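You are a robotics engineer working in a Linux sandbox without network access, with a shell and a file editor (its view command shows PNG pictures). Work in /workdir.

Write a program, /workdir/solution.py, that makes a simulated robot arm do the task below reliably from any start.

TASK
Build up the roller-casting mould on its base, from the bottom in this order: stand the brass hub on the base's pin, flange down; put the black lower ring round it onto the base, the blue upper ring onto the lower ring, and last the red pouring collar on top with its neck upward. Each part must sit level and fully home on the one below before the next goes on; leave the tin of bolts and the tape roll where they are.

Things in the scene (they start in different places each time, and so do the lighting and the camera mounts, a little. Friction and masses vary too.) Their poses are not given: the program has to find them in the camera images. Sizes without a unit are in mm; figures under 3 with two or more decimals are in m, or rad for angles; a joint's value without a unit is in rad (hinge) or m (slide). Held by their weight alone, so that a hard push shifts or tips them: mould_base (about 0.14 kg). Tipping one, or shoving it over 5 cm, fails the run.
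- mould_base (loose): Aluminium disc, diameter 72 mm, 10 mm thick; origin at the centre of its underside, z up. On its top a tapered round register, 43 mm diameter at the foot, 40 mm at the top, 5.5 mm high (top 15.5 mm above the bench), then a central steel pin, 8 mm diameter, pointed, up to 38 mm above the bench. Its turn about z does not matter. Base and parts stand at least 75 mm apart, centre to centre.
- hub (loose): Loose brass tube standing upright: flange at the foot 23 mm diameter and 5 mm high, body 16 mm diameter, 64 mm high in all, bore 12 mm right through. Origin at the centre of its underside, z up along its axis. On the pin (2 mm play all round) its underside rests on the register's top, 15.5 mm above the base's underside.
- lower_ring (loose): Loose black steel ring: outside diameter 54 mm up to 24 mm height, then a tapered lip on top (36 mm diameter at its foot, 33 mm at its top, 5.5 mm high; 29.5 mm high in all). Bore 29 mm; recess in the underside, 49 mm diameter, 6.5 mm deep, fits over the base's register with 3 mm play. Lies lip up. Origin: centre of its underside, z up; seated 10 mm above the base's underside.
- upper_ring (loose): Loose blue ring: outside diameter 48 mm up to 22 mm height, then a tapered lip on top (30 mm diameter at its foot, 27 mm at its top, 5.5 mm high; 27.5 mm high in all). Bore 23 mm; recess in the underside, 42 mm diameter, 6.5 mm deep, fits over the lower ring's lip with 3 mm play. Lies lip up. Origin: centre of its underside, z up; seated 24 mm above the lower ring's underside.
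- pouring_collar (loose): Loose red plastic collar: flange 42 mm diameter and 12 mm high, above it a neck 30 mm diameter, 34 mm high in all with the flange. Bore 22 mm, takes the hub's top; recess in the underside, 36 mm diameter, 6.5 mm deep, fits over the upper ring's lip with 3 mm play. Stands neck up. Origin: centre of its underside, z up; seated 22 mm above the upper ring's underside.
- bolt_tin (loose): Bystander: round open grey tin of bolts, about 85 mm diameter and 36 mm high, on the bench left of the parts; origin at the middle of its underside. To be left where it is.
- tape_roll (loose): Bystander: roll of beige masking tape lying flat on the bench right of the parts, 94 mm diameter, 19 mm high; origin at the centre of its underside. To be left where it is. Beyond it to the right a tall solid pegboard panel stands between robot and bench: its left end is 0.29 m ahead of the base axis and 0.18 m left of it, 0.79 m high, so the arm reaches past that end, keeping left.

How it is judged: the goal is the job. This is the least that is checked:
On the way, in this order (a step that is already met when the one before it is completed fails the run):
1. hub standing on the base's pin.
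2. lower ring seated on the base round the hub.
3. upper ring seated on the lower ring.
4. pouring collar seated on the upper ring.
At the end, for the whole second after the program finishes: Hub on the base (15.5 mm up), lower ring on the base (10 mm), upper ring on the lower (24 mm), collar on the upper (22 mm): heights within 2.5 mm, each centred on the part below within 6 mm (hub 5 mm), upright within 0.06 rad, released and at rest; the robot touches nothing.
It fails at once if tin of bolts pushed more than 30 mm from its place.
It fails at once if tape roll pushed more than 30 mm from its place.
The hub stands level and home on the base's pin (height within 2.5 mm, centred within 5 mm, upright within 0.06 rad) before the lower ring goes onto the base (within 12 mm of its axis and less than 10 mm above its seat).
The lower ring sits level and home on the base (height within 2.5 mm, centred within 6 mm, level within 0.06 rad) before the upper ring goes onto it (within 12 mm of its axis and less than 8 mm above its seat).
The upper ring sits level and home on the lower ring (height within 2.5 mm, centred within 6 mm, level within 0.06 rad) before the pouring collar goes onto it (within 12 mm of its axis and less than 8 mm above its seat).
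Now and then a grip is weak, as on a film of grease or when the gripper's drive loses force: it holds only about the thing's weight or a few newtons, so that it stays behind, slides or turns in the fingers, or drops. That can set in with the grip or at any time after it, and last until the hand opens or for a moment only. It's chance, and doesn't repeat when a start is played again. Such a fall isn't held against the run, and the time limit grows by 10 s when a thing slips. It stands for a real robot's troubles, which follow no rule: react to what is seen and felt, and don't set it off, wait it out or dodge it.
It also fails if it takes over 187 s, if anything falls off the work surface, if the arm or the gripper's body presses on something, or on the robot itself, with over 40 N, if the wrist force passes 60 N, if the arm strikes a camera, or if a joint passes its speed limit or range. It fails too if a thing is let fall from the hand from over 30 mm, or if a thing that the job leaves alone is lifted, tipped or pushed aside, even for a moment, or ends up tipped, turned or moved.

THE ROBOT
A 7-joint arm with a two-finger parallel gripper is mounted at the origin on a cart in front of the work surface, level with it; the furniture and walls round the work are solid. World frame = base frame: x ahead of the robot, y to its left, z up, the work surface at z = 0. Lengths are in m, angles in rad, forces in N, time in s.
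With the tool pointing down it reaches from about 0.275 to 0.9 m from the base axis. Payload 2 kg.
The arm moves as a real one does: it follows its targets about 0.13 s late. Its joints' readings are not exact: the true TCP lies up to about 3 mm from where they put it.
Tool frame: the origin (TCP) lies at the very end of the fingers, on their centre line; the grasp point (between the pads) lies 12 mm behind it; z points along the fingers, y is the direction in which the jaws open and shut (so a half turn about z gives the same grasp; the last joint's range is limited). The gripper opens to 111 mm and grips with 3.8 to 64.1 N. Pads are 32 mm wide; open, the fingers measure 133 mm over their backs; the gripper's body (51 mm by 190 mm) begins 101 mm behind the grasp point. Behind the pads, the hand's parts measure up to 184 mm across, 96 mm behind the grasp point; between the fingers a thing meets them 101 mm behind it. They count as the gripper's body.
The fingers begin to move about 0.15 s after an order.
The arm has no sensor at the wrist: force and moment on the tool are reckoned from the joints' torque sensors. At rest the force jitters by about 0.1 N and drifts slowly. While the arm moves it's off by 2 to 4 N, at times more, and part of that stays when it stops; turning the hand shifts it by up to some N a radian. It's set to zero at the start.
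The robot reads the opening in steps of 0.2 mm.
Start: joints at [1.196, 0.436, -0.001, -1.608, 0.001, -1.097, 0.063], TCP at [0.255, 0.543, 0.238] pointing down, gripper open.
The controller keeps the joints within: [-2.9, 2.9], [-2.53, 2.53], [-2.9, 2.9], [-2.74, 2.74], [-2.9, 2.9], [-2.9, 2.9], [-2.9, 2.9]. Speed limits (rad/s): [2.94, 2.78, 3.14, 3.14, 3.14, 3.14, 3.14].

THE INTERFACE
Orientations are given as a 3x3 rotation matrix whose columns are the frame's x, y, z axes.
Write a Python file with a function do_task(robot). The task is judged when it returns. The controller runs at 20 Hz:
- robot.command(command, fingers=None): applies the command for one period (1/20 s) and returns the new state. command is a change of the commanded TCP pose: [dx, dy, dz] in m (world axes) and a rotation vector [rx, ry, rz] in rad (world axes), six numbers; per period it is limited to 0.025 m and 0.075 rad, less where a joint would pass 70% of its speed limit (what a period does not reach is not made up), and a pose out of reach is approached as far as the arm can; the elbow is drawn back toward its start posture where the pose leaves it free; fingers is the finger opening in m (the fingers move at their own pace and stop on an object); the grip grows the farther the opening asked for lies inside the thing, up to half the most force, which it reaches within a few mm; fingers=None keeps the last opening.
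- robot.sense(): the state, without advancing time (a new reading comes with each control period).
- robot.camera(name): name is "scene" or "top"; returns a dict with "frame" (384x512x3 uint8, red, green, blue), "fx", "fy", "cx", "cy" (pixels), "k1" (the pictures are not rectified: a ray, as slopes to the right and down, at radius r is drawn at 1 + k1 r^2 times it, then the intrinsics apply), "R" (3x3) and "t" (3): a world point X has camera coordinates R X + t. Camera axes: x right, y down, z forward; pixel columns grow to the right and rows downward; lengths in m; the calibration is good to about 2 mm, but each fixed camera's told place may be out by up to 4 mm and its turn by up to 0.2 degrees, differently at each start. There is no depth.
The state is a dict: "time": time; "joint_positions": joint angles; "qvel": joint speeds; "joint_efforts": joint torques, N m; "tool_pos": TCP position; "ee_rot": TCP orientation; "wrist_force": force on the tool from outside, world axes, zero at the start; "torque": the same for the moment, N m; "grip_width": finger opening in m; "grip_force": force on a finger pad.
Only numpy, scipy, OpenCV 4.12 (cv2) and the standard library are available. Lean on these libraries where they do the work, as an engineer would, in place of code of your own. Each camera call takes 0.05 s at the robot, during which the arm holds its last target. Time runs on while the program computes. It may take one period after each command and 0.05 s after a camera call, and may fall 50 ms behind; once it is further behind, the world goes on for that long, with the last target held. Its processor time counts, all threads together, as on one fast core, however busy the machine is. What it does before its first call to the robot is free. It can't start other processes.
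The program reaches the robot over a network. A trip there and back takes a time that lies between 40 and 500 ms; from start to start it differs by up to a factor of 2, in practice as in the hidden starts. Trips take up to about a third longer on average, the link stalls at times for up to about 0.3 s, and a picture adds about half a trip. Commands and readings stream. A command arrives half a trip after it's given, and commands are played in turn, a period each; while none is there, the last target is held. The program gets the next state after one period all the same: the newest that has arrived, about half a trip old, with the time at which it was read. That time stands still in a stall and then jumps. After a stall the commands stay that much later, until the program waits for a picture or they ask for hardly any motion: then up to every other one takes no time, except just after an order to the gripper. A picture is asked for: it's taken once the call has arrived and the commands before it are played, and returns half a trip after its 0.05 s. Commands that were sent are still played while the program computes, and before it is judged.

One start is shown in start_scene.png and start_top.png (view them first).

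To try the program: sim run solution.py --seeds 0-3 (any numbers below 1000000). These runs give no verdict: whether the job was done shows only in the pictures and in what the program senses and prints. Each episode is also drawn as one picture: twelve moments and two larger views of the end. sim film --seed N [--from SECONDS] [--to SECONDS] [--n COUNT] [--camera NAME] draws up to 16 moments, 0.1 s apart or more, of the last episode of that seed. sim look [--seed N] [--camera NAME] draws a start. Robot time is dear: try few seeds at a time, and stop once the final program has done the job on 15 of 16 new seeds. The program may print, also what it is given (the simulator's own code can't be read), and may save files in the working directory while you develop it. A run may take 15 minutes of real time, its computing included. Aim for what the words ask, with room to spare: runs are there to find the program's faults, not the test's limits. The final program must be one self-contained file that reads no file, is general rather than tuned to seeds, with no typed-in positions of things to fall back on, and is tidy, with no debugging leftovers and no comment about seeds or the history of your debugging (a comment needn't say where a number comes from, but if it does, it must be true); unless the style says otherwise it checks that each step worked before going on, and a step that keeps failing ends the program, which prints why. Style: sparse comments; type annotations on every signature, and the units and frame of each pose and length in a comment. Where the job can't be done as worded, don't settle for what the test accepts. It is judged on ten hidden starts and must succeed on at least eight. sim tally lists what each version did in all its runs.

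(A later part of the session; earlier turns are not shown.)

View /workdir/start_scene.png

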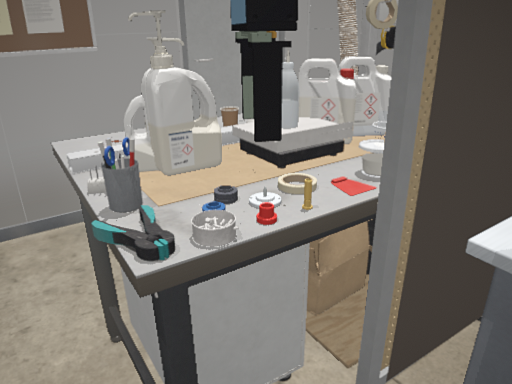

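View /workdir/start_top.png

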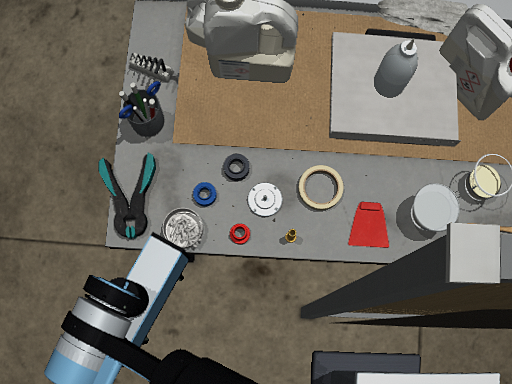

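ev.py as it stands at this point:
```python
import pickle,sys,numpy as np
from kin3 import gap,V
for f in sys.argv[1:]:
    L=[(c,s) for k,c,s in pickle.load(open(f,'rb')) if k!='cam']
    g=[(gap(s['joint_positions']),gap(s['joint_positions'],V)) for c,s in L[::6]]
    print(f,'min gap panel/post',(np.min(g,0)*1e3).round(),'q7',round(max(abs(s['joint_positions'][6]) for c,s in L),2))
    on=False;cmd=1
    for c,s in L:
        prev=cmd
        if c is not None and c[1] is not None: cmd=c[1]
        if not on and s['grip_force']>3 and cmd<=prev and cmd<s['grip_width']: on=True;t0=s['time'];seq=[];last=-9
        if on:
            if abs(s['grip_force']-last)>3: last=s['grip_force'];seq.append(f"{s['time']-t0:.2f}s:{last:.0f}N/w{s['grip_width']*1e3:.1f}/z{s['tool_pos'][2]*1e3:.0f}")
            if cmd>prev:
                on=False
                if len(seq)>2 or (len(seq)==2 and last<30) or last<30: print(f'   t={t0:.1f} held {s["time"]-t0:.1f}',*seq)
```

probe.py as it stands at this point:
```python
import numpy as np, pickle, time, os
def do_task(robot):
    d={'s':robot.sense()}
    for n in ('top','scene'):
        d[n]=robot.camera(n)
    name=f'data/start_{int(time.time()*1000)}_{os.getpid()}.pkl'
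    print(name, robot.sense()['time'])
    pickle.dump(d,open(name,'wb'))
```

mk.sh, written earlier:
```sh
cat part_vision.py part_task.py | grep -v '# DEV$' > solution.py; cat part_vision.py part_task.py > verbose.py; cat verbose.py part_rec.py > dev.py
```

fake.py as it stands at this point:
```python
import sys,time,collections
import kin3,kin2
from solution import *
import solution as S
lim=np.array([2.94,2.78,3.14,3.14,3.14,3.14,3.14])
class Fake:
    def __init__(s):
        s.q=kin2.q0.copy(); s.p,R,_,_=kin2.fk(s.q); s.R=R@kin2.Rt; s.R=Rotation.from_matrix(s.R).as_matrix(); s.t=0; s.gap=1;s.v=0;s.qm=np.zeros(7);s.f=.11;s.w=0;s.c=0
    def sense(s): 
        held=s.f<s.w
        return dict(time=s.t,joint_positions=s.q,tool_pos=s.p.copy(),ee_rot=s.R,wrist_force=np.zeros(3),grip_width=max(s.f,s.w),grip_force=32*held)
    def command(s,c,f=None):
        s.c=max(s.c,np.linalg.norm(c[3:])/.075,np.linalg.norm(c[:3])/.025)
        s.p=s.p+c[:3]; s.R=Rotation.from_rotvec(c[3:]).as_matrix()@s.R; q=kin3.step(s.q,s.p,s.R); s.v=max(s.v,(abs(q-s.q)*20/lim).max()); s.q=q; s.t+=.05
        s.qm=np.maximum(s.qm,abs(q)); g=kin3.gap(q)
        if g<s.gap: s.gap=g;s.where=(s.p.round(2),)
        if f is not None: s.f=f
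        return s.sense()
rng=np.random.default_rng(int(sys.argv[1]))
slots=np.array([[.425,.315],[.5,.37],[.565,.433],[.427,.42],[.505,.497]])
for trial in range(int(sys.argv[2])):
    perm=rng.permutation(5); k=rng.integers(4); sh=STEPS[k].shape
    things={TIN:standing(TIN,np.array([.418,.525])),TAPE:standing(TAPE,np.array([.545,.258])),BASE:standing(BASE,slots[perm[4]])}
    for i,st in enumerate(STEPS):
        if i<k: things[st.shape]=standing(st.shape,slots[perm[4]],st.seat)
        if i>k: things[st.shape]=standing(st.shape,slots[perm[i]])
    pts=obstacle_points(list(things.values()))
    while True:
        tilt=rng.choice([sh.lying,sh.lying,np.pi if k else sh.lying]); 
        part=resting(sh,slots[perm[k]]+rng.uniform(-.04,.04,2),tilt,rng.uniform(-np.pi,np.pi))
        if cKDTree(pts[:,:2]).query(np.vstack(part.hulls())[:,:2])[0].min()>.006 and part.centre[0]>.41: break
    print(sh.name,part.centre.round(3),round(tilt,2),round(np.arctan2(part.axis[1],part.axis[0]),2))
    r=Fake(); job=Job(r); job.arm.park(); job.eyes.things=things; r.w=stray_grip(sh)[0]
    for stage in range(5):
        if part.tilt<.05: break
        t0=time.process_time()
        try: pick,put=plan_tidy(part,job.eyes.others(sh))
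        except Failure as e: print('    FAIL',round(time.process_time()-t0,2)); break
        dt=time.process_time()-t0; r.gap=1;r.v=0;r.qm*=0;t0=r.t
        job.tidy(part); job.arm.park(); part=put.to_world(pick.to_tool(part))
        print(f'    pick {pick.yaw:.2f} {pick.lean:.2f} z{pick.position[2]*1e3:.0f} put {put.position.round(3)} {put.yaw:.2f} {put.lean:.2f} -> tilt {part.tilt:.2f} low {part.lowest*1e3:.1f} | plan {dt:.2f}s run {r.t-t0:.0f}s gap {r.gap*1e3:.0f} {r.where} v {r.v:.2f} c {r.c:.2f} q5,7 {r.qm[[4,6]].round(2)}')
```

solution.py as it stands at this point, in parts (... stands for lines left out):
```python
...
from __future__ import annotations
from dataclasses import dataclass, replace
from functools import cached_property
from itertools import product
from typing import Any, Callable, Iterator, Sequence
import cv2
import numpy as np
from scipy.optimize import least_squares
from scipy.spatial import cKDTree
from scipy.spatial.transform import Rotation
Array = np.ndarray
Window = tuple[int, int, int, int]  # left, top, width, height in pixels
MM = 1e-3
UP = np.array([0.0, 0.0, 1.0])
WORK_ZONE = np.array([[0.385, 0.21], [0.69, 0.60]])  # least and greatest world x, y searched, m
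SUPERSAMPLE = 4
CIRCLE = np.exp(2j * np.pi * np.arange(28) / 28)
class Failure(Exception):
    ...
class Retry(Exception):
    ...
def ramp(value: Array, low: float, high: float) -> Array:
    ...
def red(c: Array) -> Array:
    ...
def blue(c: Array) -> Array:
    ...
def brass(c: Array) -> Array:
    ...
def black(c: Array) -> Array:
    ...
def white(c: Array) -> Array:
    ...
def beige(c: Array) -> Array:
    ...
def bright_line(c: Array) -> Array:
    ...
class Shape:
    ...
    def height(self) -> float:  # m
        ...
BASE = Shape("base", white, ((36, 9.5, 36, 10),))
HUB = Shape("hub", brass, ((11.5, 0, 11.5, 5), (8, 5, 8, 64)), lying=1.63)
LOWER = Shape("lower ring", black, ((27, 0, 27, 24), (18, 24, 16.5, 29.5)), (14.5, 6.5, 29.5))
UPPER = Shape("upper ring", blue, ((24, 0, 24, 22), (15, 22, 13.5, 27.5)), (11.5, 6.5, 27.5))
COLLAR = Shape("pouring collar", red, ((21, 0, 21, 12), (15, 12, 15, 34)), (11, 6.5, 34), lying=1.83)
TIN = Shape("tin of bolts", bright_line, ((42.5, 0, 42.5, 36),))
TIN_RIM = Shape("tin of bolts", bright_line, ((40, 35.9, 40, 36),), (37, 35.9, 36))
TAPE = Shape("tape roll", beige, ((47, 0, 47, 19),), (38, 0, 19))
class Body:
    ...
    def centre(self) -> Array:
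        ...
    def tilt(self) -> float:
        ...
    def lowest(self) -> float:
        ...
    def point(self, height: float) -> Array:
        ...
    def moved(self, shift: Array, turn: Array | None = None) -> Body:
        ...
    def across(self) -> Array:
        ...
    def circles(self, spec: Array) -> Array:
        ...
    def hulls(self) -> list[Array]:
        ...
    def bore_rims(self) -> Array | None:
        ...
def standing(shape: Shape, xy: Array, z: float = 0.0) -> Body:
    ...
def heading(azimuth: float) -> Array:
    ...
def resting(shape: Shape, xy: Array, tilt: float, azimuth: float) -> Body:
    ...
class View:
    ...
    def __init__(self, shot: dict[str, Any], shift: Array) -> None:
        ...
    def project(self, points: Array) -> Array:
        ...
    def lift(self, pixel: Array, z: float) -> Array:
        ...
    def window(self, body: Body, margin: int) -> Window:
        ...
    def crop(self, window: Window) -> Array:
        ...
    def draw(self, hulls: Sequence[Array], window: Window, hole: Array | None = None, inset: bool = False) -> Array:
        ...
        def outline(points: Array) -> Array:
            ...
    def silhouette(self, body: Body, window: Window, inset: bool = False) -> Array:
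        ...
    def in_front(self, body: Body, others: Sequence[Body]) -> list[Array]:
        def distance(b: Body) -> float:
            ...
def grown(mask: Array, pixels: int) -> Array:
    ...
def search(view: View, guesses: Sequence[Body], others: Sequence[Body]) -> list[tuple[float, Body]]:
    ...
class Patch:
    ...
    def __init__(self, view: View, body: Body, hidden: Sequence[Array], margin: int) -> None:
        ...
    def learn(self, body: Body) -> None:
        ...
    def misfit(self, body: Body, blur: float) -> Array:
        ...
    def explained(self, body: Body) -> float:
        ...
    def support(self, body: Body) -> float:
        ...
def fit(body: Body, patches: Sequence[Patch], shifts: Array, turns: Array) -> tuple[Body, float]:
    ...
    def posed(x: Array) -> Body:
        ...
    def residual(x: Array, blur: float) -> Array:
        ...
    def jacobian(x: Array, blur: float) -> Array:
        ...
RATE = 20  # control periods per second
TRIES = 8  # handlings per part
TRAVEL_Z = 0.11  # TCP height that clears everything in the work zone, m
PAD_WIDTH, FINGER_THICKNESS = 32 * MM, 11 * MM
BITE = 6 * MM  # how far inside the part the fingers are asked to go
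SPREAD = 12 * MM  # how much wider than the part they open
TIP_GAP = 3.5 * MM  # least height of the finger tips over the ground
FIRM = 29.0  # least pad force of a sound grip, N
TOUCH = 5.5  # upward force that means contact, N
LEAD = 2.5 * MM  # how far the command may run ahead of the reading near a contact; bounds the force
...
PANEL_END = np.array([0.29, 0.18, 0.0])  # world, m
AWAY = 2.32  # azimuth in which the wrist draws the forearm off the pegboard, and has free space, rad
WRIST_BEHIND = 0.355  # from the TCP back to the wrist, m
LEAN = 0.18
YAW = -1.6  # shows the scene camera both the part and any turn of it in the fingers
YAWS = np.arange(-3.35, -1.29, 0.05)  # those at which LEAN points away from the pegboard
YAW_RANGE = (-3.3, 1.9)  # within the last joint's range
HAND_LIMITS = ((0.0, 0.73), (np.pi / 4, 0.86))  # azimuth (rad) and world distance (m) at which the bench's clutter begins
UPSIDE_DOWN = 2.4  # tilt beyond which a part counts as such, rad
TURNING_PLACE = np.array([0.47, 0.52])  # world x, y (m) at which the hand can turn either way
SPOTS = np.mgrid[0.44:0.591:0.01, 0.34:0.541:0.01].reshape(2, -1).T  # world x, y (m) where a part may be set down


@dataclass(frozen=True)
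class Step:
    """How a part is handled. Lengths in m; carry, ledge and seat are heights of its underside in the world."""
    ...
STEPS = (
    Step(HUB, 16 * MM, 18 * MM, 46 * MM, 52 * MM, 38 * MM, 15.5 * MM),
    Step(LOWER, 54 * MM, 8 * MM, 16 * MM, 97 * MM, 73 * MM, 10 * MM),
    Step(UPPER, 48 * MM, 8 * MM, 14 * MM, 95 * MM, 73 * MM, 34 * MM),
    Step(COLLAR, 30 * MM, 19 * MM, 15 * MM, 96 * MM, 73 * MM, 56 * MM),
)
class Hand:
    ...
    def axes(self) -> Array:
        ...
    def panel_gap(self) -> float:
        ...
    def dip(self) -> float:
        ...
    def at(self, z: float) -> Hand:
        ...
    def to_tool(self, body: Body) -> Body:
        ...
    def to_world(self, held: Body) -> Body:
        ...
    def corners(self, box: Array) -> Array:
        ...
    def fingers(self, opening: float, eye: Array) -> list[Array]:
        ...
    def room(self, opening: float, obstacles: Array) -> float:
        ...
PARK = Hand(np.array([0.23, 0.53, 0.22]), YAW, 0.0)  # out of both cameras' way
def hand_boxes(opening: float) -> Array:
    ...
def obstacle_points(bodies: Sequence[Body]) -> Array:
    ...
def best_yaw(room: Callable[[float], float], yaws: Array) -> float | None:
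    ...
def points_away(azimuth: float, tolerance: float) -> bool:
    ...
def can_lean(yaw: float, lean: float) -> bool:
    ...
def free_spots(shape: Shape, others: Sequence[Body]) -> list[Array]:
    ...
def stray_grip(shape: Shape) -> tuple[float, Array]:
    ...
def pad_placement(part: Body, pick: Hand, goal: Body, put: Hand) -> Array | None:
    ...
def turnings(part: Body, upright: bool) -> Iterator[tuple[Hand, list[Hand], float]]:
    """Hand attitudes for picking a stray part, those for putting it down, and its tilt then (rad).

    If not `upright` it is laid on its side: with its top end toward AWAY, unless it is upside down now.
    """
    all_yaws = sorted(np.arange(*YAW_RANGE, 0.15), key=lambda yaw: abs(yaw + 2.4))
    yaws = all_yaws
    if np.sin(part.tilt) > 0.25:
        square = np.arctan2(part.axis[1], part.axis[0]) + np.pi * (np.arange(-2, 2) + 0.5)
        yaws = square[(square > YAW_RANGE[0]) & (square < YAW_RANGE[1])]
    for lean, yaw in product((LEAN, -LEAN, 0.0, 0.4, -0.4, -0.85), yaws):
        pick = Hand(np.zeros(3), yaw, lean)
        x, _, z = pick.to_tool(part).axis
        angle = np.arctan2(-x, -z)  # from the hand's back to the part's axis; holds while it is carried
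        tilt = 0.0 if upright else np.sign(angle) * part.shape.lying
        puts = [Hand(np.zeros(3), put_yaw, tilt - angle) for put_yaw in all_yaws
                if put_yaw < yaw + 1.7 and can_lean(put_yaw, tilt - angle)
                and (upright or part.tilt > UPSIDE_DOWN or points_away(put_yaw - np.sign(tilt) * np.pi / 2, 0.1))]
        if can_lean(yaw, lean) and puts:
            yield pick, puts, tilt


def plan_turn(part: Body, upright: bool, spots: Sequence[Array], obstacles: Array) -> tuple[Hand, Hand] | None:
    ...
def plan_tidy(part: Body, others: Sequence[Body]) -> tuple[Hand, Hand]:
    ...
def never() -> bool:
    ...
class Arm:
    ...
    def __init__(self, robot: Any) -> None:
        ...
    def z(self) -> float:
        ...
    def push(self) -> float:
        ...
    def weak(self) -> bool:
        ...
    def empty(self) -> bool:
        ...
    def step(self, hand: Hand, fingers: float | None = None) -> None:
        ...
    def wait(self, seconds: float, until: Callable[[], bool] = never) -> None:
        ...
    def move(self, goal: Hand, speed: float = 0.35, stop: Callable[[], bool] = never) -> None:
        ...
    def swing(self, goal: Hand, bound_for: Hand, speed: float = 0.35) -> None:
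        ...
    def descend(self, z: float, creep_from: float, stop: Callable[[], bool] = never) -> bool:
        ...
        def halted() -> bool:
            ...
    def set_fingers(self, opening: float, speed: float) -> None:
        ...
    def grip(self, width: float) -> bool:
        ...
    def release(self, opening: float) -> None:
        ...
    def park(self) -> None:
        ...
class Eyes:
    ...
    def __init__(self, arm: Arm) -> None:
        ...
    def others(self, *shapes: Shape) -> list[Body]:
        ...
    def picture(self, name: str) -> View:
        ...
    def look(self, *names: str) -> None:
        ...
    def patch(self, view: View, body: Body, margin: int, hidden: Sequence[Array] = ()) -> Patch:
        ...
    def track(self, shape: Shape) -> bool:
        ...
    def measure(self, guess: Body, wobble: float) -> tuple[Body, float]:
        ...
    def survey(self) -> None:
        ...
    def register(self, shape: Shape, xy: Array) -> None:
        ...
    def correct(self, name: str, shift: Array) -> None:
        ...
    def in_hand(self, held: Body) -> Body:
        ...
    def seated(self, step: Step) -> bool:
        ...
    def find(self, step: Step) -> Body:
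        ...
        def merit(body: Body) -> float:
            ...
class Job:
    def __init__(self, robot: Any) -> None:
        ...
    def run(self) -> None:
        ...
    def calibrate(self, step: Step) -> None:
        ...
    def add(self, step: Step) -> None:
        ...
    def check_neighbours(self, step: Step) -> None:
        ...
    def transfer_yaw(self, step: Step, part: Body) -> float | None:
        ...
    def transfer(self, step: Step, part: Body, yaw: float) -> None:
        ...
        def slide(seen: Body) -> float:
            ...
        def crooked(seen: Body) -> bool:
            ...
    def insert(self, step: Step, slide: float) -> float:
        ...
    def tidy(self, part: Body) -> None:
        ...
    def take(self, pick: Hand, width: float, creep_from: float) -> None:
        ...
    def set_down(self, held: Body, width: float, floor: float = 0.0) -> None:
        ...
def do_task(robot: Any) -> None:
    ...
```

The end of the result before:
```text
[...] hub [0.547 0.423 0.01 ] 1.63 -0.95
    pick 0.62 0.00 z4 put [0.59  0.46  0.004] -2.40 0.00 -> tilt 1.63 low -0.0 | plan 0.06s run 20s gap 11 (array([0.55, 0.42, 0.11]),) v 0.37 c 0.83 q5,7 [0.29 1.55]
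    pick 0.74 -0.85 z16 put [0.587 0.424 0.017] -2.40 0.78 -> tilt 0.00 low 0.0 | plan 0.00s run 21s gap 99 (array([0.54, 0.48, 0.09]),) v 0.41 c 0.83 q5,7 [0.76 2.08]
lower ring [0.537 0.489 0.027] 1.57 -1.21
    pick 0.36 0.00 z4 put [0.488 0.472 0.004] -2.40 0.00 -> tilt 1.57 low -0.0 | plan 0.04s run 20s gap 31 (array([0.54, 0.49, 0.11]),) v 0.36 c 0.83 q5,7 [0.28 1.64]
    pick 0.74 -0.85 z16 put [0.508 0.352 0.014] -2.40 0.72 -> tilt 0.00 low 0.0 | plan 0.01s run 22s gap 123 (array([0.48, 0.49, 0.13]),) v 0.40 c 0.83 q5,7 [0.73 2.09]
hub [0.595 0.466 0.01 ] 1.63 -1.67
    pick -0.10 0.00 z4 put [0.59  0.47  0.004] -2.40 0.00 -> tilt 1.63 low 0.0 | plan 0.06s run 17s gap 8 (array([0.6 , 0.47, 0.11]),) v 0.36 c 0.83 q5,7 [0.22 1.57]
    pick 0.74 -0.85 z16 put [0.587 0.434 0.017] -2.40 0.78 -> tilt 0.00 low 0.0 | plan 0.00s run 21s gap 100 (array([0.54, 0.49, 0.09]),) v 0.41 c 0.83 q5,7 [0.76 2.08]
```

```bash
cd /workdir; python3 - <<'E'
s=open('part_task.py').read()
a=s.index("    for lean, yaw in product((LEAN");b=s.index("def never")
s=s[:a]+'''    inverted = part.tilt > UPSIDE_DOWN
    for lean, yaw in product((-0.85, 0.4) if inverted else (LEAN, -LEAN, 0.0, 0.4, -0.4, -0.85), yaws):
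        pick = Hand(np.zeros(3), yaw, lean)
        x, _, z = pick.to_tool(part).axis
        angle = np.arctan2(-x, -z)  # from the hand's back to the part's axis; holds while it is carried
        tilt = 0.0 if upright else np.sign(angle) * part.shape.lying
        if not upright and 0 < (angle - tilt) * np.sign(tilt) < 0.3:
            tilt = angle  # let it settle flat by itself rather than lean the hand toward the pegboard
        puts = [Hand(np.zeros(3), put_yaw, tilt - angle) for put_yaw in all_yaws
                if put_yaw < yaw + 1.7 and can_lean(put_yaw, tilt - angle)
                and (upright or inverted or points_away(put_yaw - np.sign(tilt) * np.pi / 2, 0.1))]
        if can_lean(yaw, lean) and puts:
            yield pick, puts, tilt


def plan_turn(part: Body, upright: bool, spots: Sequence[Array], obstacles: Array, least: float) -> tuple[Hand, Hand] | None:
    """Where the hand picks the part and puts it down on one of the spots with `least` (m) room, if it can."""
    opening = stray_grip(part.shape)[0] + SPREAD
    for pick, puts, tilt in turnings(part, upright):
        origin = pad_placement(part, pick, resting(part.shape, np.zeros(2), tilt, puts[0].yaw - np.pi / 2), puts[0])
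        if origin is None:
            continue
        pick = replace(pick, position=part.origin - pick.axes @ origin)
        if pick.room(opening, obstacles) < least:
            continue
        for put, spot in product(puts, spots):
            goal = resting(part.shape, spot, tilt, put.yaw - np.pi / 2)
            put = replace(put, position=goal.origin - put.axes @ origin)
            if put.room(opening, obstacles) > least:
                return pick, put
    return None


def plan_tidy(part: Body, others: Sequence[Body]) -> tuple[Hand, Hand]:
    """Pick and put poses that stand a stray part on free bench, or else lay it ready for that."""
    shape = part.shape
    obstacles, spots = obstacle_points(others), free_spots(shape, others)

    def attempt(upright: bool, choice: Sequence[Array]) -> tuple[Hand, Hand] | None:
        return plan_turn(part, upright, choice, obstacles, 5 * MM) or plan_turn(part, upright, choice, obstacles, MM)

    plan = attempt(True, spots)
    if plan is None and part.tilt > UPSIDE_DOWN:
        plan = attempt(False, spots)
    elif plan is None and part.tilt > 0.6:
        plan = attempt(False, [spot for spot in spots
                               if plan_turn(resting(shape, spot, shape.lying, AWAY), True, spots, obstacles, 8 * MM)])
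    if plan is None:
        raise Failure(f"the {shape.name} lies where the hand cannot pick it up and stand it")
    return plan


'''+s[b:]
open('part_task.py','w').write(s)
s=open('fake.py').read()
s=s.replace("part=put.to_world(pick.to_tool(part))","part=put.to_world(pick.to_tool(part)); part=part if part.tilt<.05 else resting(sh,part.centre+rng.normal(0,.001,3),sh.lying,np.arctan2(part.axis[1],part.axis[0])+rng.normal(0,.04))")
open('fake.py','w').write(s)
E
sh mk.sh; export OMP_NUM_THREADS=1; for i in 1 2 3 4; do python3 fake.py $i 20 > f$i.txt 2>&1 & done; wait; cat f?.txt | grep -c '^[a-z]'; cat f?.txt | grep -c 'tilt 0.0'; cat f?.txt | grep -B2 FAIL | cut -c1-120;  cat f?.txt | grep -E 'gap (-|[0-9] )'; cat f?.txt | grep -oE 'q5,7.*' | awk '{print $3}' | sort | tail -2;  cat f?.txt | grep -oE 'plan [0-9.]*' | sort | tail -2
```

```text
80
62
    pick 0.75 -0.85 z16 put [0.598 0.412 0.014] -2.40 0.72 -> tilt 0.00 low 0.0 | plan 0.00s run 22s gap 95 (array([0.53
lower ring [0.437 0.442 0.027] 1.57 0.71
    FAIL 0.03
--
lower ring [0.421 0.427 0.015] 3.14 -2.99
    pick 0.30 -0.85 z16 put [0.439 0.421 0.016] -2.40 0.72 -> tilt 1.57 low 0.0 | plan 0.01s run 20s gap 112 (array([0.4
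    FAIL 0.02
--
    pick 0.78 -0.85 z16 put [0.443 0.367 0.011] -2.40 0.98 -> tilt 0.00 low -0.0 | plan 0.00s run 22s gap 113 (array([0.
hub [0.518 0.493 0.01 ] 1.63 0.54
    FAIL 0.03
lower ring [0.494 0.466 0.027] 1.57 -1.86
    FAIL 0.04
lower ring [0.506 0.408 0.015] 3.14 1.73
    pick 0.90 -0.85 z16 put [0.589 0.401 0.016] -2.40 0.72 -> tilt 1.57 low 0.0 | plan 0.02s run 22s gap 119 (array([0.4
    FAIL 0.04
upper ring [0.424 0.292 0.024] 1.57 -2.31
    FAIL 0.03
--
    pick 0.73 -0.85 z16 put [0.507 0.364 0.017] -2.40 0.78 -> tilt 0.00 low -0.0 | plan 0.01s run 21s gap 111 (array([0.
hub [0.537 0.406 0.01 ] 1.63 1.86
    FAIL 0.07
--
    pick 0.73 -0.85 z16 put [0.595 0.394 0.014] -2.40 0.72 -> tilt 0.00 low -0.0 | plan 0.00s run 22s gap 111 (array([0.
hub [0.534 0.395 0.01 ] 1.63 2.09
    FAIL 0.09
--
    pick 0.69 -0.85 z16 put [0.443 0.367 0.011] -2.40 0.98 -> tilt 0.00 low 0.0 | plan 0.00s run 22s gap 110 (array([0.4
upper ring [0.44  0.346 0.024] 1.57 -1.63
    FAIL 0.03
--
    pick 0.86 -0.85 z16 put [0.595 0.464 0.014] -2.40 0.72 -> tilt 0.00 low -0.0 | plan 0.00s run 22s gap 105 (array([0.
pouring collar [0.44  0.455 0.019] 1.83 -0.92
    FAIL 0.04
lower ring [0.479 0.482 0.015] 3.14 2.03
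    pick 0.90 -0.85 z16 put [0.519 0.511 0.016] -2.40 0.72 -> tilt 1.57 low 0.0 | plan 0.04s run 21s gap 132 (array([0.4
    FAIL 0.03
--
upper ring [0.497 0.495 0.014] 3.14 -2.22
    pick 1.20 -0.85 z16 put [0.439 0.421 0.014] -2.40 0.72 -> tilt 1.57 low 0.0 | plan 0.02s run 22s gap 140 (array([0.4
    FAIL 0.04
--
    pick 0.72 -0.85 z16 put [0.587 0.354 0.017] -2.40 0.78 -> tilt 0.00 low 0.0 | plan 0.01s run 21s gap 126 (array([0.4
upper ring [0.514 0.372 0.024] 1.57 0.34
    FAIL 0.03
--
    pick 0.82 -0.85 z16 put [0.527 0.514 0.017] -2.40 0.78 -> tilt 0.00 low -0.0 | plan 0.00s run 20s gap 119 (array([0.
lower ring [0.434 0.388 0.027] 1.57 -0.36
    FAIL 0.04
--
    pick 0.70 -0.85 z16 put [0.587 0.424 0.017] -2.40 0.78 -> tilt 0.00 low -0.0 | plan 0.01s run 21s gap 97 (array([0.5
pouring collar [0.433 0.35  0.019] 1.83 0.56
    FAIL 0.02
--
lower ring [0.411 0.327 0.015] 3.14 1.79
    pick 0.30 -0.85 z16 put [0.589 0.421 0.016] -2.40 0.72 -> tilt 1.57 low 0.0 | plan 0.01s run 21s gap 99 (array([0.44
    FAIL 0.04
--
    pick 1.15 -0.85 z16 put [0.507 0.364 0.017] -2.40 0.78 -> tilt 0.00 low -0.0 | plan 0.01s run 22s gap 119 (array([0.
hub [0.452 0.299 0.01 ] 1.63 -0.67
    FAIL 0.04
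hub [0.525 0.467 0.01 ] 1.63 0.77
    FAIL 0.05
    pick -0.60 0.18 z8 put [0.438 0.422 0.013] 0.75 0.00 -> tilt 1.63 low 0.0 | plan 0.03s run 20s gap 9 (array([0.47, 0.51, 0.09]),) v 0.43 c 0.83 q5,7 [0.25 1.49]
    pick -0.75 0.18 z8 put [0.438 0.432 0.013] 0.75 0.00 -> tilt 1.63 low 0.0 | plan 0.02s run 20s gap 4 (array([0.47, 0.51, 0.09]),) v 0.43 c 0.83 q5,7 [0.26 1.48]
2.48]
2.52]
plan 0.04
plan 0.04
```

```bash
cd /workdir; sed -i 's/TURNING_PLACE = np.array(\[0.47, 0.52\])/TURNING_PLACE = np.array([0.44, 0.55])/' part_task.py; sh mk.sh; sim run dev.py --seeds 2-5 > r.txt; grep -vE '^    (tape|tin|pouring collar 0|upper ring 0|hub 0|lower ring 0|base 0)|track (tape|pour|upper|hub|lower)' r.txt; python3 ev.py $(grep -o 'data/run.*pkl' r.txt)
```

```text
seed 2: ran (93.53 s, 0.71 s of it while the program computed)
  peaks (forces smoothed over 0.04 s; joint_speed as a share of its limit): {'wrist_N': 9.65, 'joint_speed': 0.36}
  printed:
      track base [-1.1 -1.4] 0.85
      yaw -1.6 room 14.0
    top shift [-6.1  0.7  0. ]
    scene [[1.8, -3.9], [1.8, -3.8], [1.8, -3.1], [1.5, -3.2]] [0.92 1.01 1.01 1.01]
    hub 18.5
      yaw -1.6 room 14.1
      in hand 25.1 [-0.3 -0.   0.4] 0.003 1.0 32.0 False
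      in hand 26.9 [-1.4 -0.3  0.6] 0.008 0.94 32.0 False
      down 33.5 -0.7 0.33 32.0
      track base [-0.1  0.1] 0.78
      SEATED? hub [ 0.6 -0.1  0.1] 0.009 0.95
    The hub is seated.
    lower ring 37.1
      yaw -1.6 room 16.0
      in hand 44.1 [-0.1 -0.  -0.4] 0.004 0.99 32.0 False
      in hand 46.5 [-0.1 -0.   0.3] 0.01 0.97 32.0 False
      down 53.5 -0.7 0.27 32.1
      track base [0.1 0.6] 0.55
      SEATED? lower ring [ 1.2 -0.8  0. ] 0.007 0.93
    The lower ring is seated.
    upper ring 57.2
      yaw -1.6 room 24.6
      in hand 63.5 [-0.4 -0.1  0.9] 0.014 0.97 32.0 False
      in hand 65.1 [-1.2 -0.2  0.1] 0.005 0.98 32.0 False
      down 71.3 -0.7 0.3 32.1
      track base [-0.  0.] 0.57
      SEATED? upper ring [0.6 0.2 0. ] 0.028 0.96
    The upper ring is seated.
    pouring collar 74.9
      yaw -1.6 room 14.0
      in hand 81.5 [-0.9 -0.1  0.1] 0.007 0.96 32.0 False
      in hand 83.0 [-1.1 -0.2  1.1] 0.008 0.97 32.0 False
      down 88.6 -0.7 0.1 32.1
      track base [-0.  0.] 0.57
      SEATED? pouring collar [0.4 0.2 0.1] 0.046 0.96
    The pouring collar is seated.
    The mould is built.
    data/run_220948_1814.pkl
seed 3: ran (123.14 s, 1.78 s of it while the program computed)
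  peaks (forces smoothed over 0.04 s; joint_speed as a share of its limit): {'wrist_N': 18.89, 'joint_speed': 0.36}
  printed:
      track base [ 0.  -0.6] 0.91
      yaw -1.6 room 13.9
    top shift [-2.1  4.7  0. ]
    scene [[1.4, 2.4], [1.1, 2.0], [1.4, 2.9], [1.3, 2.4]] [0.99 1.01 0.15 0.59]
    hub 18.6
      yaw -1.6 room 14.5
      in hand 24.5 [ 0.  0. -0.] 0.0 1.0 28.4 True
    The hub slipped as it was lifted.
      track base [0. 0.] 0.91
      SEATED? hub [-0.5  0.7  0.5] 0.145 0.0
    hub 30.0
         [562.6 434.6  31.8] 0.03 0.01 -0.5 0.95 292
         [559.7 435.6  30.4] 3.12 2.69 -1.8 0.82 241
         [555.1 437.6  24. ] 1.78 2.78 9.5 0.42 67
         [558.5 436.7  27. ] 1.34 -0.42 8.6 0.41 80
         [552.4 432.6  11.6] 1.75 -3.04 -1.8 0.37 -51
         [583.5 435.4   6.9] 1.94 -0.02 -12.1 0.43 10
         [416.4 313.   50. ] 0.18 2.69 16.5 0.0 -272
      yaw -1.6 room 14.5
      in hand 36.8 [ 0.4  0.  -0.3] 0.004 1.0 0.0 True
    The hub slipped as it was lifted.
      track base [0. 0.] 0.91
      SEATED? hub [ 0.5 -0.2  0.1] 0.114 0.0
    hub 41.0
         [561.  435.5  31.9] 0.02 0.27 -0.4 0.94 297
         [557.8 436.6  30.7] 3.13 2.39 -1.3 0.86 241
         [557.2 437.4  23.5] 1.82 2.75 8.0 0.41 74
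         [558.  437.2  27. ] 1.34 -0.43 8.7 0.41 79
         [550.4 433.7  12. ] 1.68 -3.06 0.4 0.37 -56
         [579.3 436.5  -7.8] 2.3 0.02 -35.0 0.68 98
         [415.6 313.6  50.3] 0.18 2.68 16.7 0.0 -273
      yaw -1.6 room 14.7
      in hand 47.9 [-0.   0.   0.1] 0.002 1.0 32.0 False
      in hand 50.3 [1.9 0.1 0.2] 0.025 0.78 32.0 False
      down 57.5 -0.7 -0.09 32.0
      track base [ 0. -0.] 0.91
      SEATED? hub [ 0.7  0.6 -0.1] 0.01 0.86
    The hub is seated.
    lower ring 61.4
      yaw -1.6 room 16.1
      in hand 67.8 [ 0.1  0.  -0.2] 0.002 0.99 32.0 False
      in hand 69.4 [0.5 0.  0.3] 0.002 0.98 32.0 False
      down 77.7 -0.7 0.14 32.1
      track base [0.1 0.1] 0.86
      SEATED? lower ring [ 0.6  0.3 -0.7] 0.041 0.96
    The lower ring is seated.
    upper ring 81.5
      yaw -1.6 room 16.1
      in hand 88.3 [-0.1 -0.1  0.1] 0.016 0.98 32.0 False
      in hand 90.8 [0.5 0.  0.8] 0.01 0.97 32.0 False
      down 99.4 -1.6 -0.35 32.1
      track base [-0. -0.] 0.87
      SEATED? upper ring [ 0.2  0.3 -0.2] 0.035 0.99
    The upper ring is seated.
    pouring collar 103.2
      yaw -1.6 room 13.9
      in hand 109.9 [ 0.2  0.  -0.2] 0.003 0.96 32.0 False
      in hand 111.4 [1.6 0.1 0.4] 0.004 0.93 32.0 False
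      down 117.7 -0.7 -0.03 32.1
      track base [0. 0.] 0.88
      SEATED? pouring collar [ 0.9  0.2 -0.1] 0.043 0.97
    The pouring collar is seated.
    The mould is built.
    data/run_221115_1815.pkl
seed 4: ran (105.31 s, 1.32 s of it while the program computed)
  peaks (forces smoothed over 0.04 s; joint_speed as a share of its limit): {'wrist_N': 10.18, 'joint_speed': 0.36}
  printed:
      track base [-0.8 -0.2] 0.89
      yaw -1.6 room 15.9
    top shift [3.4 0.4 0. ]
    scene [[1.0, 0.5], [0.4, 0.6], [0.3, 0.8], [0.2, 2.0]] [0.26 1.01 0.69 1.01]
    hub 18.0
      yaw -1.6 room 14.2
      in hand 24.0 [ 0.6 -0.1 -0.1] 0.026 0.74 32.0 False
      in hand 25.8 [0.3 0.  1.1] 0.004 0.76 32.0 False
      down 32.8 -0.7 0.18 32.0
      track base [0.2 0. ] 0.89
      SEATED? hub [-0.3 -0.2  1. ] 0.008 0.93
    The hub is seated.
    lower ring 36.8
      yaw -1.6 room 14.2
      in hand 43.5 [0.1 0.  0.3] 0.0 0.84 32.0 False
      in hand 44.9 [ 0.1 -0.   0.6] 0.0 0.87 32.0 False
      down 52.0 -0.7 0.3 32.1
      track base [-0.3  0. ] 0.89
      SEATED? lower ring [ 0.1 -0.5 -0.1] 0.025 0.85
    The lower ring is seated.
    upper ring 56.1
      yaw -1.6 room 11.7
      in hand 63.0 [-0.6 -0.   0. ] 0.014 0.95 32.0 False
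      in hand 64.5 [-0.2 -0.   1.8] 0.005 0.97 32.0 False
      down 71.1 -0.7 0.14 32.1
      track base [-0.1  0. ] 0.88
      SEATED? upper ring [ 0.2 -0.3 -0.3] 0.029 0.96
    The upper ring is seated.
    pouring collar 75.2
      yaw -1.6 room 14.2
      in hand 80.6 [-0.   0.  -0.8] 0.0 1.0 2.5 True
    The pouring collar slipped as it was lifted.
      track base [-0.1 -0. ] 0.88
      SEATED? pouring collar [-0.1 -0.5 -0.6] 0.184 0.0
    pouring collar 85.7
         [419.3 315.9  17.4] 0.06 -0.5 -0.9 0.94 495
         [417.5 316.7  14. ] 3.1 -0.71 -3.6 0.81 367
         [419.8 318.7  12.8] 2.01 0.8 -8.0 0.66 300
         [419.5 315.8  18. ] 1.23 -0.69 -7.5 0.68 321
         [420.1 318.5  12.9] 2.0 0.76 -7.7 0.65 299
         [420.8 316.1  10.9] 2.65 -0.21 -11.1 0.82 370
         [501.8 374.4  78. ] 0.19 3.09 57.3 0.0 -464
      yaw -1.6 room 14.2
      in hand 92.9 [-0.  -0.   0.9] 0.005 0.9 32.0 False
      in hand 94.4 [-1.3 -0.1  0.4] 0.0 0.97 32.0 False
      down 100.0 -0.7 0.28 32.1
      track base [0. 0.] 0.88
      SEATED? pouring collar [ 0.7 -0.6  0.1] 0.054 0.96
    The pouring collar is seated.
    The mould is built.
    data/run_220976_1813.pkl
seed 5: ran (88.11 s, 0.72 s of it while the program computed)
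  peaks (forces smoothed over 0.04 s; joint_speed as a share of its limit): {'wrist_N': 11.25, 'joint_speed': 0.36}
  printed:
      track base [ 0.7 -0.3] 0.88
      yaw -1.6 room 13.4
    top shift [-0.5  1.5  0. ]
    scene [[3.5, 2.5], [3.2, 1.7], [1.8, 3.2], [2.9, 3.0]] [1.01 0.76 0.02 1.01]
    hub 18.0
      yaw -1.6 room 16.0
      in hand 24.0 [ 1.   0.  -0.6] 0.017 1.0 32.0 False
      in hand 25.4 [-0.7 -0.  -1.3] 0.001 0.87 32.0 False
      down 31.6 -0.7 0.26 32.1
      track base [-0.  -0.1] 0.86
      SEATED? hub [0.8 0.2 0.3] 0.007 0.92
    The hub is seated.
    lower ring 34.9
      yaw -1.6 room 14.8
      in hand 41.7 [ 0.1  0.  -0.6] 0.003 0.95 32.0 False
      in hand 43.5 [0.7 0.1 0.4] 0.004 0.94 32.0 False
      down 50.2 -0.7 0.27 32.1
      track base [0.1 0.1] 0.86
      SEATED? lower ring [ 0.9  0.3 -0.3] 0.051 0.97
    The lower ring is seated.
    upper ring 53.5
      yaw -1.6 room 20.3
      in hand 60.0 [-0.6 -0.1 -0.3] 0.002 0.97 32.0 False
      in hand 61.5 [0.2 0.  0.8] 0.005 0.96 32.0 False
      down 67.4 -0.7 0.27 32.1
      track base [-0. -0.] 0.87
      SEATED? upper ring [0.7 0.1 0.1] 0.03 0.96
    The upper ring is seated.
    pouring collar 70.7
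      yaw -1.6 room 14.1
      in hand 77.2 [-0.2 -0.  -0.5] 0.003 0.96 32.0 False
      in hand 78.5 [0.8 0.1 0.1] 0.01 0.95 32.0 False
      down 83.5 -0.7 0.18 32.1
      track base [-0.  0.] 0.86
      SEATED? pouring collar [ 1.1  0.1 -0.2] 0.049 0.93
    The pouring collar is seated.
    The mould is built.
    data/run_220932_1816.pkl
seed 2 drawn, picture: /workdir/pics/film_21_2.png
seed 3 drawn, picture: /workdir/pics/film_21_3.png
seed 4 drawn, picture: /workdir/pics/film_21_4.png
seed 5 drawn, picture: /workdir/pics/film_21_5.png
4 run
data/run_220948_1814.pkl min gap panel/post [38.  6.] q7 2.43
data/run_221115_1815.pkl min gap panel/post [39.  6.] q7 2.4
   t=23.5 held 2.4 0.00s:32N/w15.4/z18 0.20s:29N/w15.0/z18
   t=35.3 held 1.5 0.00s:32N/w15.0/z18 0.71s:8N/w15.2/z19 1.49s:0N/w10.1/z68
data/run_220976_1813.pkl min gap panel/post [56. 23.] q7 2.39
   t=79.7 held 2.3 0.00s:32N/w28.5/z19 0.23s:6N/w28.8/z19 0.29s:3N/w28.8/z19
data/run_220932_1816.pkl min gap panel/post [52. 20.] q7 2.4
```

View /workdir/pics/film_21_3.png

```bash
cd /workdir; cat > part_mess.py <<'E'


def _stand(job, step):
    for i in range(4):
        job.eyes.look("top", "scene")
        print('t', job.arm.state['time'])
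        part = job.eyes.find(step)
        if part.tilt == 0: print('STANDING'); return
        try: job.tidy(part)
        except Retry as r: print(r)
def _topple(job, az):
    arm=job.arm; p=job.eyes.things[HUB].point(.056); d=heading(az)
    arm.set_fingers(0.,np.inf); h=Hand(p-.03*d,-2.3); arm.move(h.at(.11)); arm.move(h,.15); arm.move(Hand(p+.008*d,-2.3),.04); arm.wait(.5)
def _lay(job, shape, turn):
    e=job.eyes; part=e.things[shape]; o=e.others(shape); g=globals(); old=g['plan_tidy']
    pick=Hand(np.zeros(3),.73,-.85); a=part.tilt
    if a<.1: tilt=-shape.lying; pick=Hand(np.zeros(3),.73,.0)
    ob=obstacle_points(o)
    for yaw in (.73,.4,1.05):
      pick=Hand(np.zeros(3),yaw,-.85); x,_,z=pick.to_tool(part).axis; ang=np.arctan2(-x,-z)
      tilt=shape.lying; put=Hand(np.zeros(3),-2.4+turn,tilt-ang)
      org=pad_placement(part,pick,resting(shape,np.zeros(2),tilt,put.yaw-np.pi/2),put); pick=replace(pick,position=part.origin-pick.axes@org)
      if pick.room(stray_grip(shape)[0]+SPREAD,ob)<.004: continue
      for spot in free_spots(shape,o):
        put=replace(put,position=resting(shape,spot,tilt,put.yaw-np.pi/2).origin-put.axes@org)
        if put.room(stray_grip(shape)[0]+SPREAD,ob)>.008:
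            g['plan_tidy']=lambda *a:(pick,put)
            try: job.tidy(part)
            except Retry as r: print(r)
            g['plan_tidy']=old; return
def do_task(robot):
    job=Job(robot)
    try:
        job.eyes.survey(); job.calibrate(STEPS[-1]); MESS(job)
    except Failure as f: print('Stopped',f)
E
mkt(){ (cat verbose.py part_mess.py; printf "def MESS(job):\n    $2\n"; cat part_rec.py) > $1; }
mkt t_hub.py "_topple(job,0.2); _stand(job,STEPS[0]); job.add(STEPS[0])"
mkt t_col.py "_lay(job,COLLAR,0.); _stand(job,STEPS[3]); _lay(job,LOWER,0.); _stand(job,STEPS[1])"
(sim run t_hub.py --seeds 4; sim run t_col.py --seeds 2) > r.txt;  grep -vE '^    (tape|tin|pouring collar 0|upper ring 0|hub 0|lower ring 0|base 0)|track (tape|pour|upper|hub|lower)' r.txt; python3 ev.py $(grep -o 'data/run.*pkl' r.txt)
```

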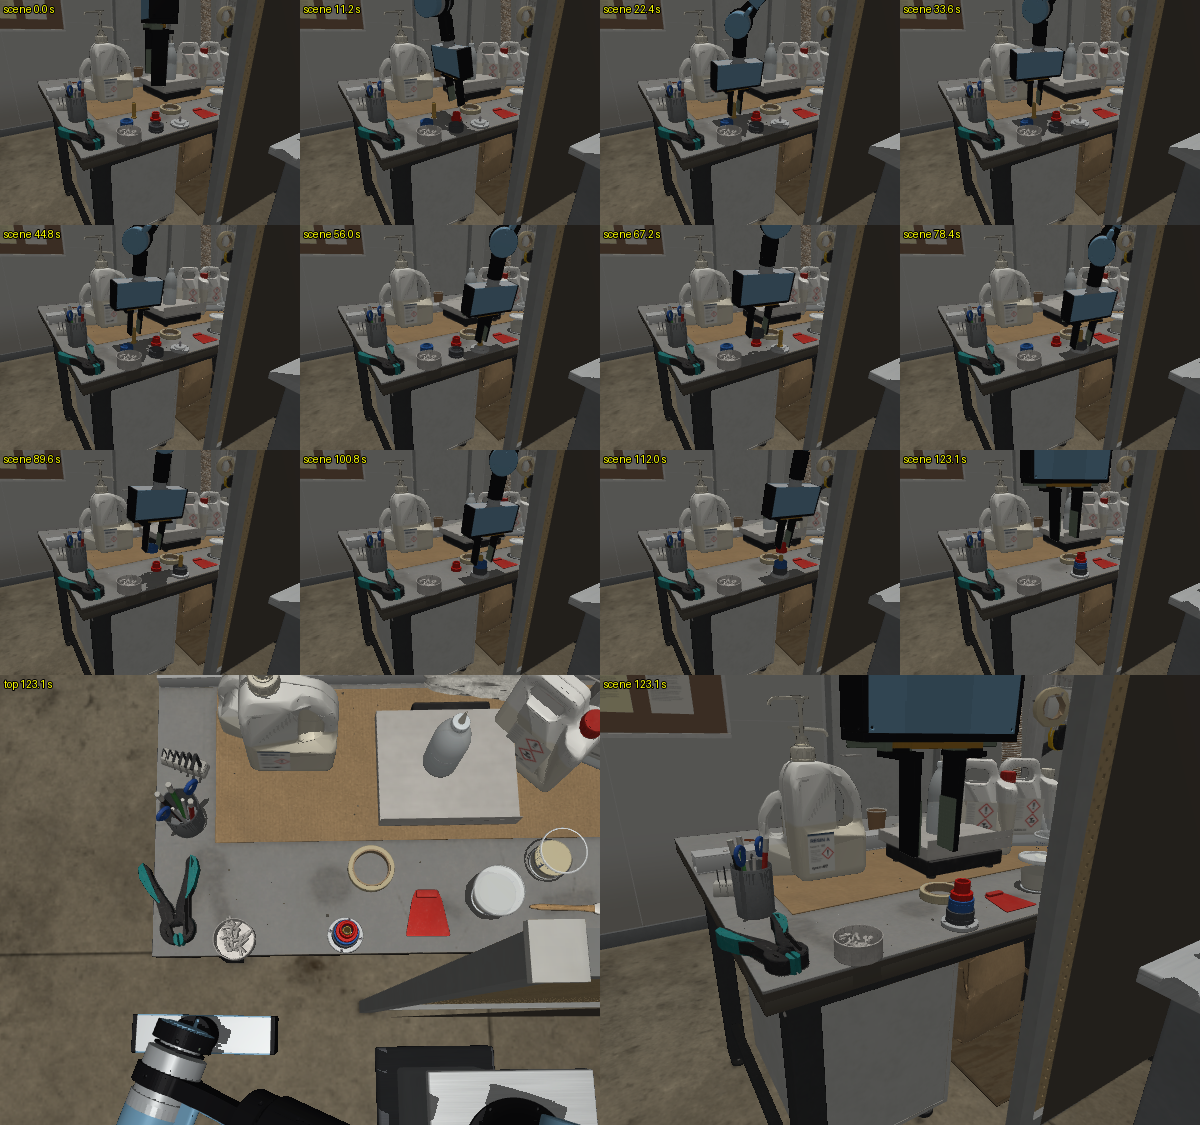

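```text
seed 4: ran (124.89 s, 2.4 s of it while the program computed)
  peaks (forces smoothed over 0.04 s; joint_speed as a share of its limit): {'wrist_N': 8.62, 'joint_speed': 0.41}
  printed:
      track base [-0.8 -0.2] 0.89
      yaw -1.6 room 15.9
    top shift [3.1 0.5 0. ]
    scene [[1.0, 0.7], [0.4, 0.7], [0.4, 0.9], [0.2, 1.7]] [0.26 1.01 0.69 1.01]
    t 25.0333
         [542.2 508.3   4.3] 0.35 0.21 -29.7 0.44 111
         [538.4 507.2   8.5] 2.81 -2.94 -24.4 0.37 81
         [551.7 511.9   8.5] 1.62 0.29 -1.6 0.95 361
         [549.7 511.1   9.3] 1.48 -2.85 -5.1 0.88 299
         [549.2 511.    9.2] 1.48 -2.85 -5.1 0.88 298
         [551.8 511.9   8.4] 1.62 0.29 -1.7 0.95 359
         [501.4 374.9  51.4] 0.22 2.96 17.7 0.0 -254
      tidy [554. 513.   6.] 1.86 -0.18 [518. 512.  13.] -2.4 0.0
    t 57.7667
         [522.1 508.4   5.6] 1.07 -0.95 -19.8 0.91 246
         [514.  515.    5.7] 2.59 1.87 -25.7 0.82 174
         [520.6 508.4  11. ] 1.56 2.32 -0.8 0.88 306
         [521.3 507.5  10.4] 1.41 -0.87 -6.0 0.92 255
         [520.4 508.3  11.5] 1.55 2.33 -0.8 0.87 306
         [521.6 507.5   9.8] 1.44 -0.86 -5.9 0.95 256
         [501.4 374.9  51.4] 0.22 2.96 17.7 0.0 -254
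      tidy [529. 499.  15.] 0.75 -0.85 [517. 513.  19.] -2.4 0.71
    slipped as it was lifted
    t 75.7083
         [530.7 501.1  -3. ] 0.45 -1.29 -36.8 0.89 172
         [513.8 515.3   5.8] 2.6 1.87 -25.8 0.85 171
         [520.7 508.6  11.1] 1.56 2.33 -0.6 0.91 307
         [521.6 507.7  10.1] 1.43 -0.85 -5.8 0.95 255
         [520.5 508.8  10.7] 1.57 2.33 -0.7 0.91 307
         [522.2 507.3   9.3] 1.41 -0.86 -7.1 0.94 250
         [501.4 374.9  51.4] 0.22 2.96 17.7 0.0 -254
      tidy [529. 500.  15.] 0.76 -0.85 [517. 513.  20.] -2.4 0.72
    t 103.9417
         [522.3 509.5  31.4] 0.02 0.15 -0.9 0.95 279
         [520. 510.  29.] 3.12 2.49 -3.1 0.83 211
         [537.  512.3  11.9] 2.26 0.16 -14.5 0.41 7
         [526.4 510.4  10.5] 1.81 -2.77 -4.7 0.26 -71
         [536.8 508.4   9.8] 2.37 -0.07 -18.7 0.56 47
         [521.2 509.4  12.9] 3.1 2.93 -19.4 0.83 171
         [501.4 374.9  51.6] 0.23 2.93 17.9 0.0 -253
    STANDING
    hub 103.9
      yaw -1.6 room 14.2
      in hand 110.8 [ 0.1 -0.1 -0.4] 0.017 0.8 32.0 False
      in hand 112.8 [0.1 0.  0.4] 0.003 0.82 32.0 False
      down 119.5 -0.7 0.16 32.0
      track base [0. 0.] 0.89
      SEATED? hub [-0.1 -0.2  1. ] 0.009 0.92
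    The hub is seated.
    data/run_221396_1989.pkl
seed 4 drawn, picture: /workdir/pics/film_22_4.png
1 run
seed 2: ran (143.99 s, 2.95 s of it while the program computed)
  peaks (forces smoothed over 0.04 s; joint_speed as a share of its limit): {'wrist_N': 10.68, 'joint_speed': 0.44}
  printed:
      track base [-1.1 -1.4] 0.85
      yaw -1.6 room 14.0
    top shift [-6.1  0.7  0. ]
    scene [[1.8, -3.9], [1.8, -3.8], [1.8, -3.1], [1.5, -3.2]] [0.92 1.01 1.01 1.01]
      tidy [575. 427.  16.] 0.73 -0.85 [592. 417.  10.] -2.4 0.98
    t 50.075
         [591.6 415.6  23.3] 0.34 0.62 0.3 0.75 375
         [585.6 416.1  21.1] 2.97 2.66 1.8 0.74 325
         [588.9 416.7  19.1] 1.84 2.29 0.1 0.95 504
         [588.9 416.8  19.2] 1.83 2.28 0.1 0.95 504
         [588.8 412.3  21.1] 1.85 -1.85 2.0 0.84 386
         [589.3 411.4  20.6] 1.83 -1.69 1.6 0.82 387
         [499.1 497.1  77.3] 0.22 -2.82 56.1 0.0 -490
      tidy [593. 412.  16.] 0.72 -0.85 [593. 417.  11.] -2.4 0.99
    t 81.15
         [590.  419.1  18.8] 0.03 -2.82 1.2 0.98 451
         [588.7 419.2  14.5] 3.0 0.2 -4.4 0.83 332
         [588.3 417.9  19.4] 1.43 -0.72 -3.6 0.71 279
         [592.1 420.1  12.4] 2.54 0.26 -10.1 0.86 365
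         [591.4 421.2  13.3] 2.51 0.54 -9.3 0.85 352
         [592.5 419.7  11.6] 2.55 0.16 -10.8 0.86 370
         [498.6 494.6  74.5] 0.21 -2.73 53.5 0.0 -433
    STANDING
      tidy [423. 307.  16.] 0.73 -0.85 [439. 341.  16.] -2.4 0.72
    t 110.825
         [443.1 340.3  25.3] 1.28 2.16 -4.8 0.9 669
         [446.2 336.3  23.5] 1.95 -1.09 -5.0 0.86 642
         [442.1 341.4  25.9] 1.54 2.31 -1.5 0.97 759
         [445.2 338.2  24.6] 1.68 -0.77 -3.1 0.96 717
         [441.6 338.2  25.3] 1.21 3.08 -5.2 0.85 648
         [442.3 341.1  25.8] 1.52 2.33 -2.0 0.97 750
         [500.9 500.1   9. ] 0.23 -2.79 -11.5 0.01 -352
      tidy [443. 340.  14.] 0.74 -0.85 [448. 332.  12.] -2.4 0.69
    t 141.6917
         [440.3 340.   14. ] 0.08 -0.4 -2.8 0.97 740
         [440.3 339.3   9. ] 3.02 -2.53 -7.6 0.96 697
         [440.4 341.7  13.9] 0.77 1.45 -15.4 0.83 639
         [439.  340.8   9.9] 2.44 2.32 -14.6 0.88 679
         [440.2 335.2   7.8] 2.57 -1.74 -14.5 0.83 691
         [440.5 341.6  14. ] 0.77 1.47 -15.3 0.82 637
         [501.5 500.3   6.4] 0.21 -2.85 -13.6 0.01 -327
    STANDING
    data/run_221763_2010.pkl
seed 2 drawn, picture: /workdir/pics/film_23_2.png
1 run
data/run_221396_1989.pkl min gap panel/post [57. 24.] q7 2.52
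   t=40.0 held 13.7 0.00s:32N/w15.0/z7 1.50s:19N/w15.2/z86
   t=68.1 held 1.8 0.00s:32N/w14.7/z15 0.21s:9N/w15.2/z15
data/run_221763_2010.pkl min gap panel/post [52. 20.] q7 2.43
```

```bash
cd /workdir; cat > fn.py <<'E'
import pickle,glob,numpy as np
fast=[];slow=[]
for f in sorted(glob.glob('data/run_22*.pkl')):
    L=[(c,s) for k,c,s in pickle.load(open(f,'rb')) if k=='cmd']
    dz=np.array([c[0][2] for c,s in L]);F=np.array([s['wrist_force'][2] for c,s in L]);lat=np.array([np.abs(c[0][:2]).sum() for c,s in L])
    d=(dz<-1e-7)&(lat<1e-9); i=0
    while i<len(L):
        if d[i] and dz[i:i+8].sum()<-.004:
            j=i
            while j<len(L) and lat[j]<1e-9 and dz[j]<=0 and (L[j][0][1] is None): j+=1
            k=min(j,i+45); fast.append(F[i:k].max()-F[i-1]); 
            if j-k>25: slow.append(F[k:j-20].max()-F[i-1])
            i=j
        i+=1
print(len(fast),np.sort(fast)[-12:].round(1),np.median(fast));print(len(slow),np.sort(slow)[-12:].round(1),np.median(slow))
E
python3 fn.py
cat > sl.py <<'E'
import pickle,sys,numpy as np,solution as M
L=pickle.load(open(sys.argv[1],'rb'))
class R:
    i=0
    def nxt(s,k):
        if s.i>=len(L) or L[s.i][0]!=k: raise StopIteration
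        s.i+=1; return L[s.i-1][2]
    def sense(s): return s.nxt('sense')
    def command(s,c,f=None): return s.nxt('cmd')
    def camera(s,n): return s.nxt('cam')
o=M.Eyes.in_hand
def ih(self,held):
    r=self.arm.robot;i=r.i;st=self.arm.state;out=[];h=self.arm.hand
    for d in (5,10,14)+((25,35) if held.shape is M.HUB else ()):
        b=h.to_world(held).moved(M.UP*d*1e-3); s=h.to_world(o(self,h.to_tool(b))); out.append((d,round((b.origin-s.origin)[2]*1e3,1),round(s.tilt,2))); r.i=i;self.arm.state=st
    print(held.shape.name,*[tuple(map(float,x)) for x in out]); return o(self,held)
M.Eyes.in_hand=ih
try: M.do_task(R())
except StopIteration: print('diverged')
E
for f in data/run_220948_1814.pkl data/run_220932_1816.pkl; do python3 sl.py $f; done
sim run probe.py --seeds 10-33 | tail -1
```

```text
111 [4.  4.1 4.1 4.1 4.2 4.2 4.3 4.3 4.4 4.5 4.9 5. ] 2.7288742124154393
49 [3.4 3.6 3.8 3.8 3.9 3.9 4.1 4.1 4.4 4.8 5.  5.7] 2.4656044855221477
hub (5.0, 0.2, 0.0) (10.0, 3.8, 0.0) (14.0, -0.2, 0.01) (25.0, 0.4, 0.01) (35.0, 0.9, 0.01)
hub (5.0, 4.4, 0.01) (10.0, 9.3, 0.01) (14.0, 13.2, 0.01) (25.0, 14.8, 0.01) (35.0, 13.5, 0.02)
The hub is seated.
lower ring (5.0, 5.3, 0.0) (10.0, 10.2, 0.0) (14.0, 14.1, 0.0)
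lower ring (5.0, 4.6, 0.01) (10.0, 9.5, 0.01) (14.0, 13.5, 0.01)
The lower ring is seated.
upper ring (5.0, 4.1, 0.02) (10.0, 9.1, 0.01) (14.0, 13.0, 0.01)
upper ring (5.0, 4.8, 0.01) (10.0, 9.8, 0.01) (14.0, 13.8, 0.01)
The upper ring is seated.
pouring collar (5.0, 4.8, 0.01) (10.0, 9.8, 0.01) (14.0, 13.8, 0.01)
pouring collar (5.0, 3.8, 0.01) (10.0, 8.8, 0.01) (14.0, 12.8, 0.01)
The pouring collar is seated.
The mould is built.
hub (5.0, 1.2, 0.03) (10.0, -5.0, 0.01) (14.0, -2.0, 0.01) (25.0, -1.4, 0.0) (35.0, 0.0, 0.0)
hub (5.0, 6.3, 0.0) (10.0, 11.2, 0.0) (14.0, -2.0, 0.02) (25.0, 3.0, 0.02) (35.0, 0.3, 0.02)
The hub is seated.
lower ring (5.0, 5.6, 0.0) (10.0, 10.5, 0.0) (14.0, 14.5, 0.0)
lower ring (5.0, 4.5, 0.0) (10.0, 9.3, 0.01) (14.0, 13.1, 0.01)
The lower ring is seated.
upper ring (5.0, 5.3, 0.0) (10.0, 10.3, 0.0) (14.0, 14.2, 0.0)
upper ring (5.0, 4.1, 0.01) (10.0, 9.2, 0.01) (14.0, 13.1, 0.01)
The upper ring is seated.
pouring collar (5.0, 5.4, 0.0) (10.0, 10.4, 0.0) (14.0, 14.4, 0.0)
pouring collar (5.0, 4.9, 0.01) (10.0, 9.9, 0.01) (14.0, 13.8, 0.01)
The pouring collar is seated.
The mould is built.
24 run
```

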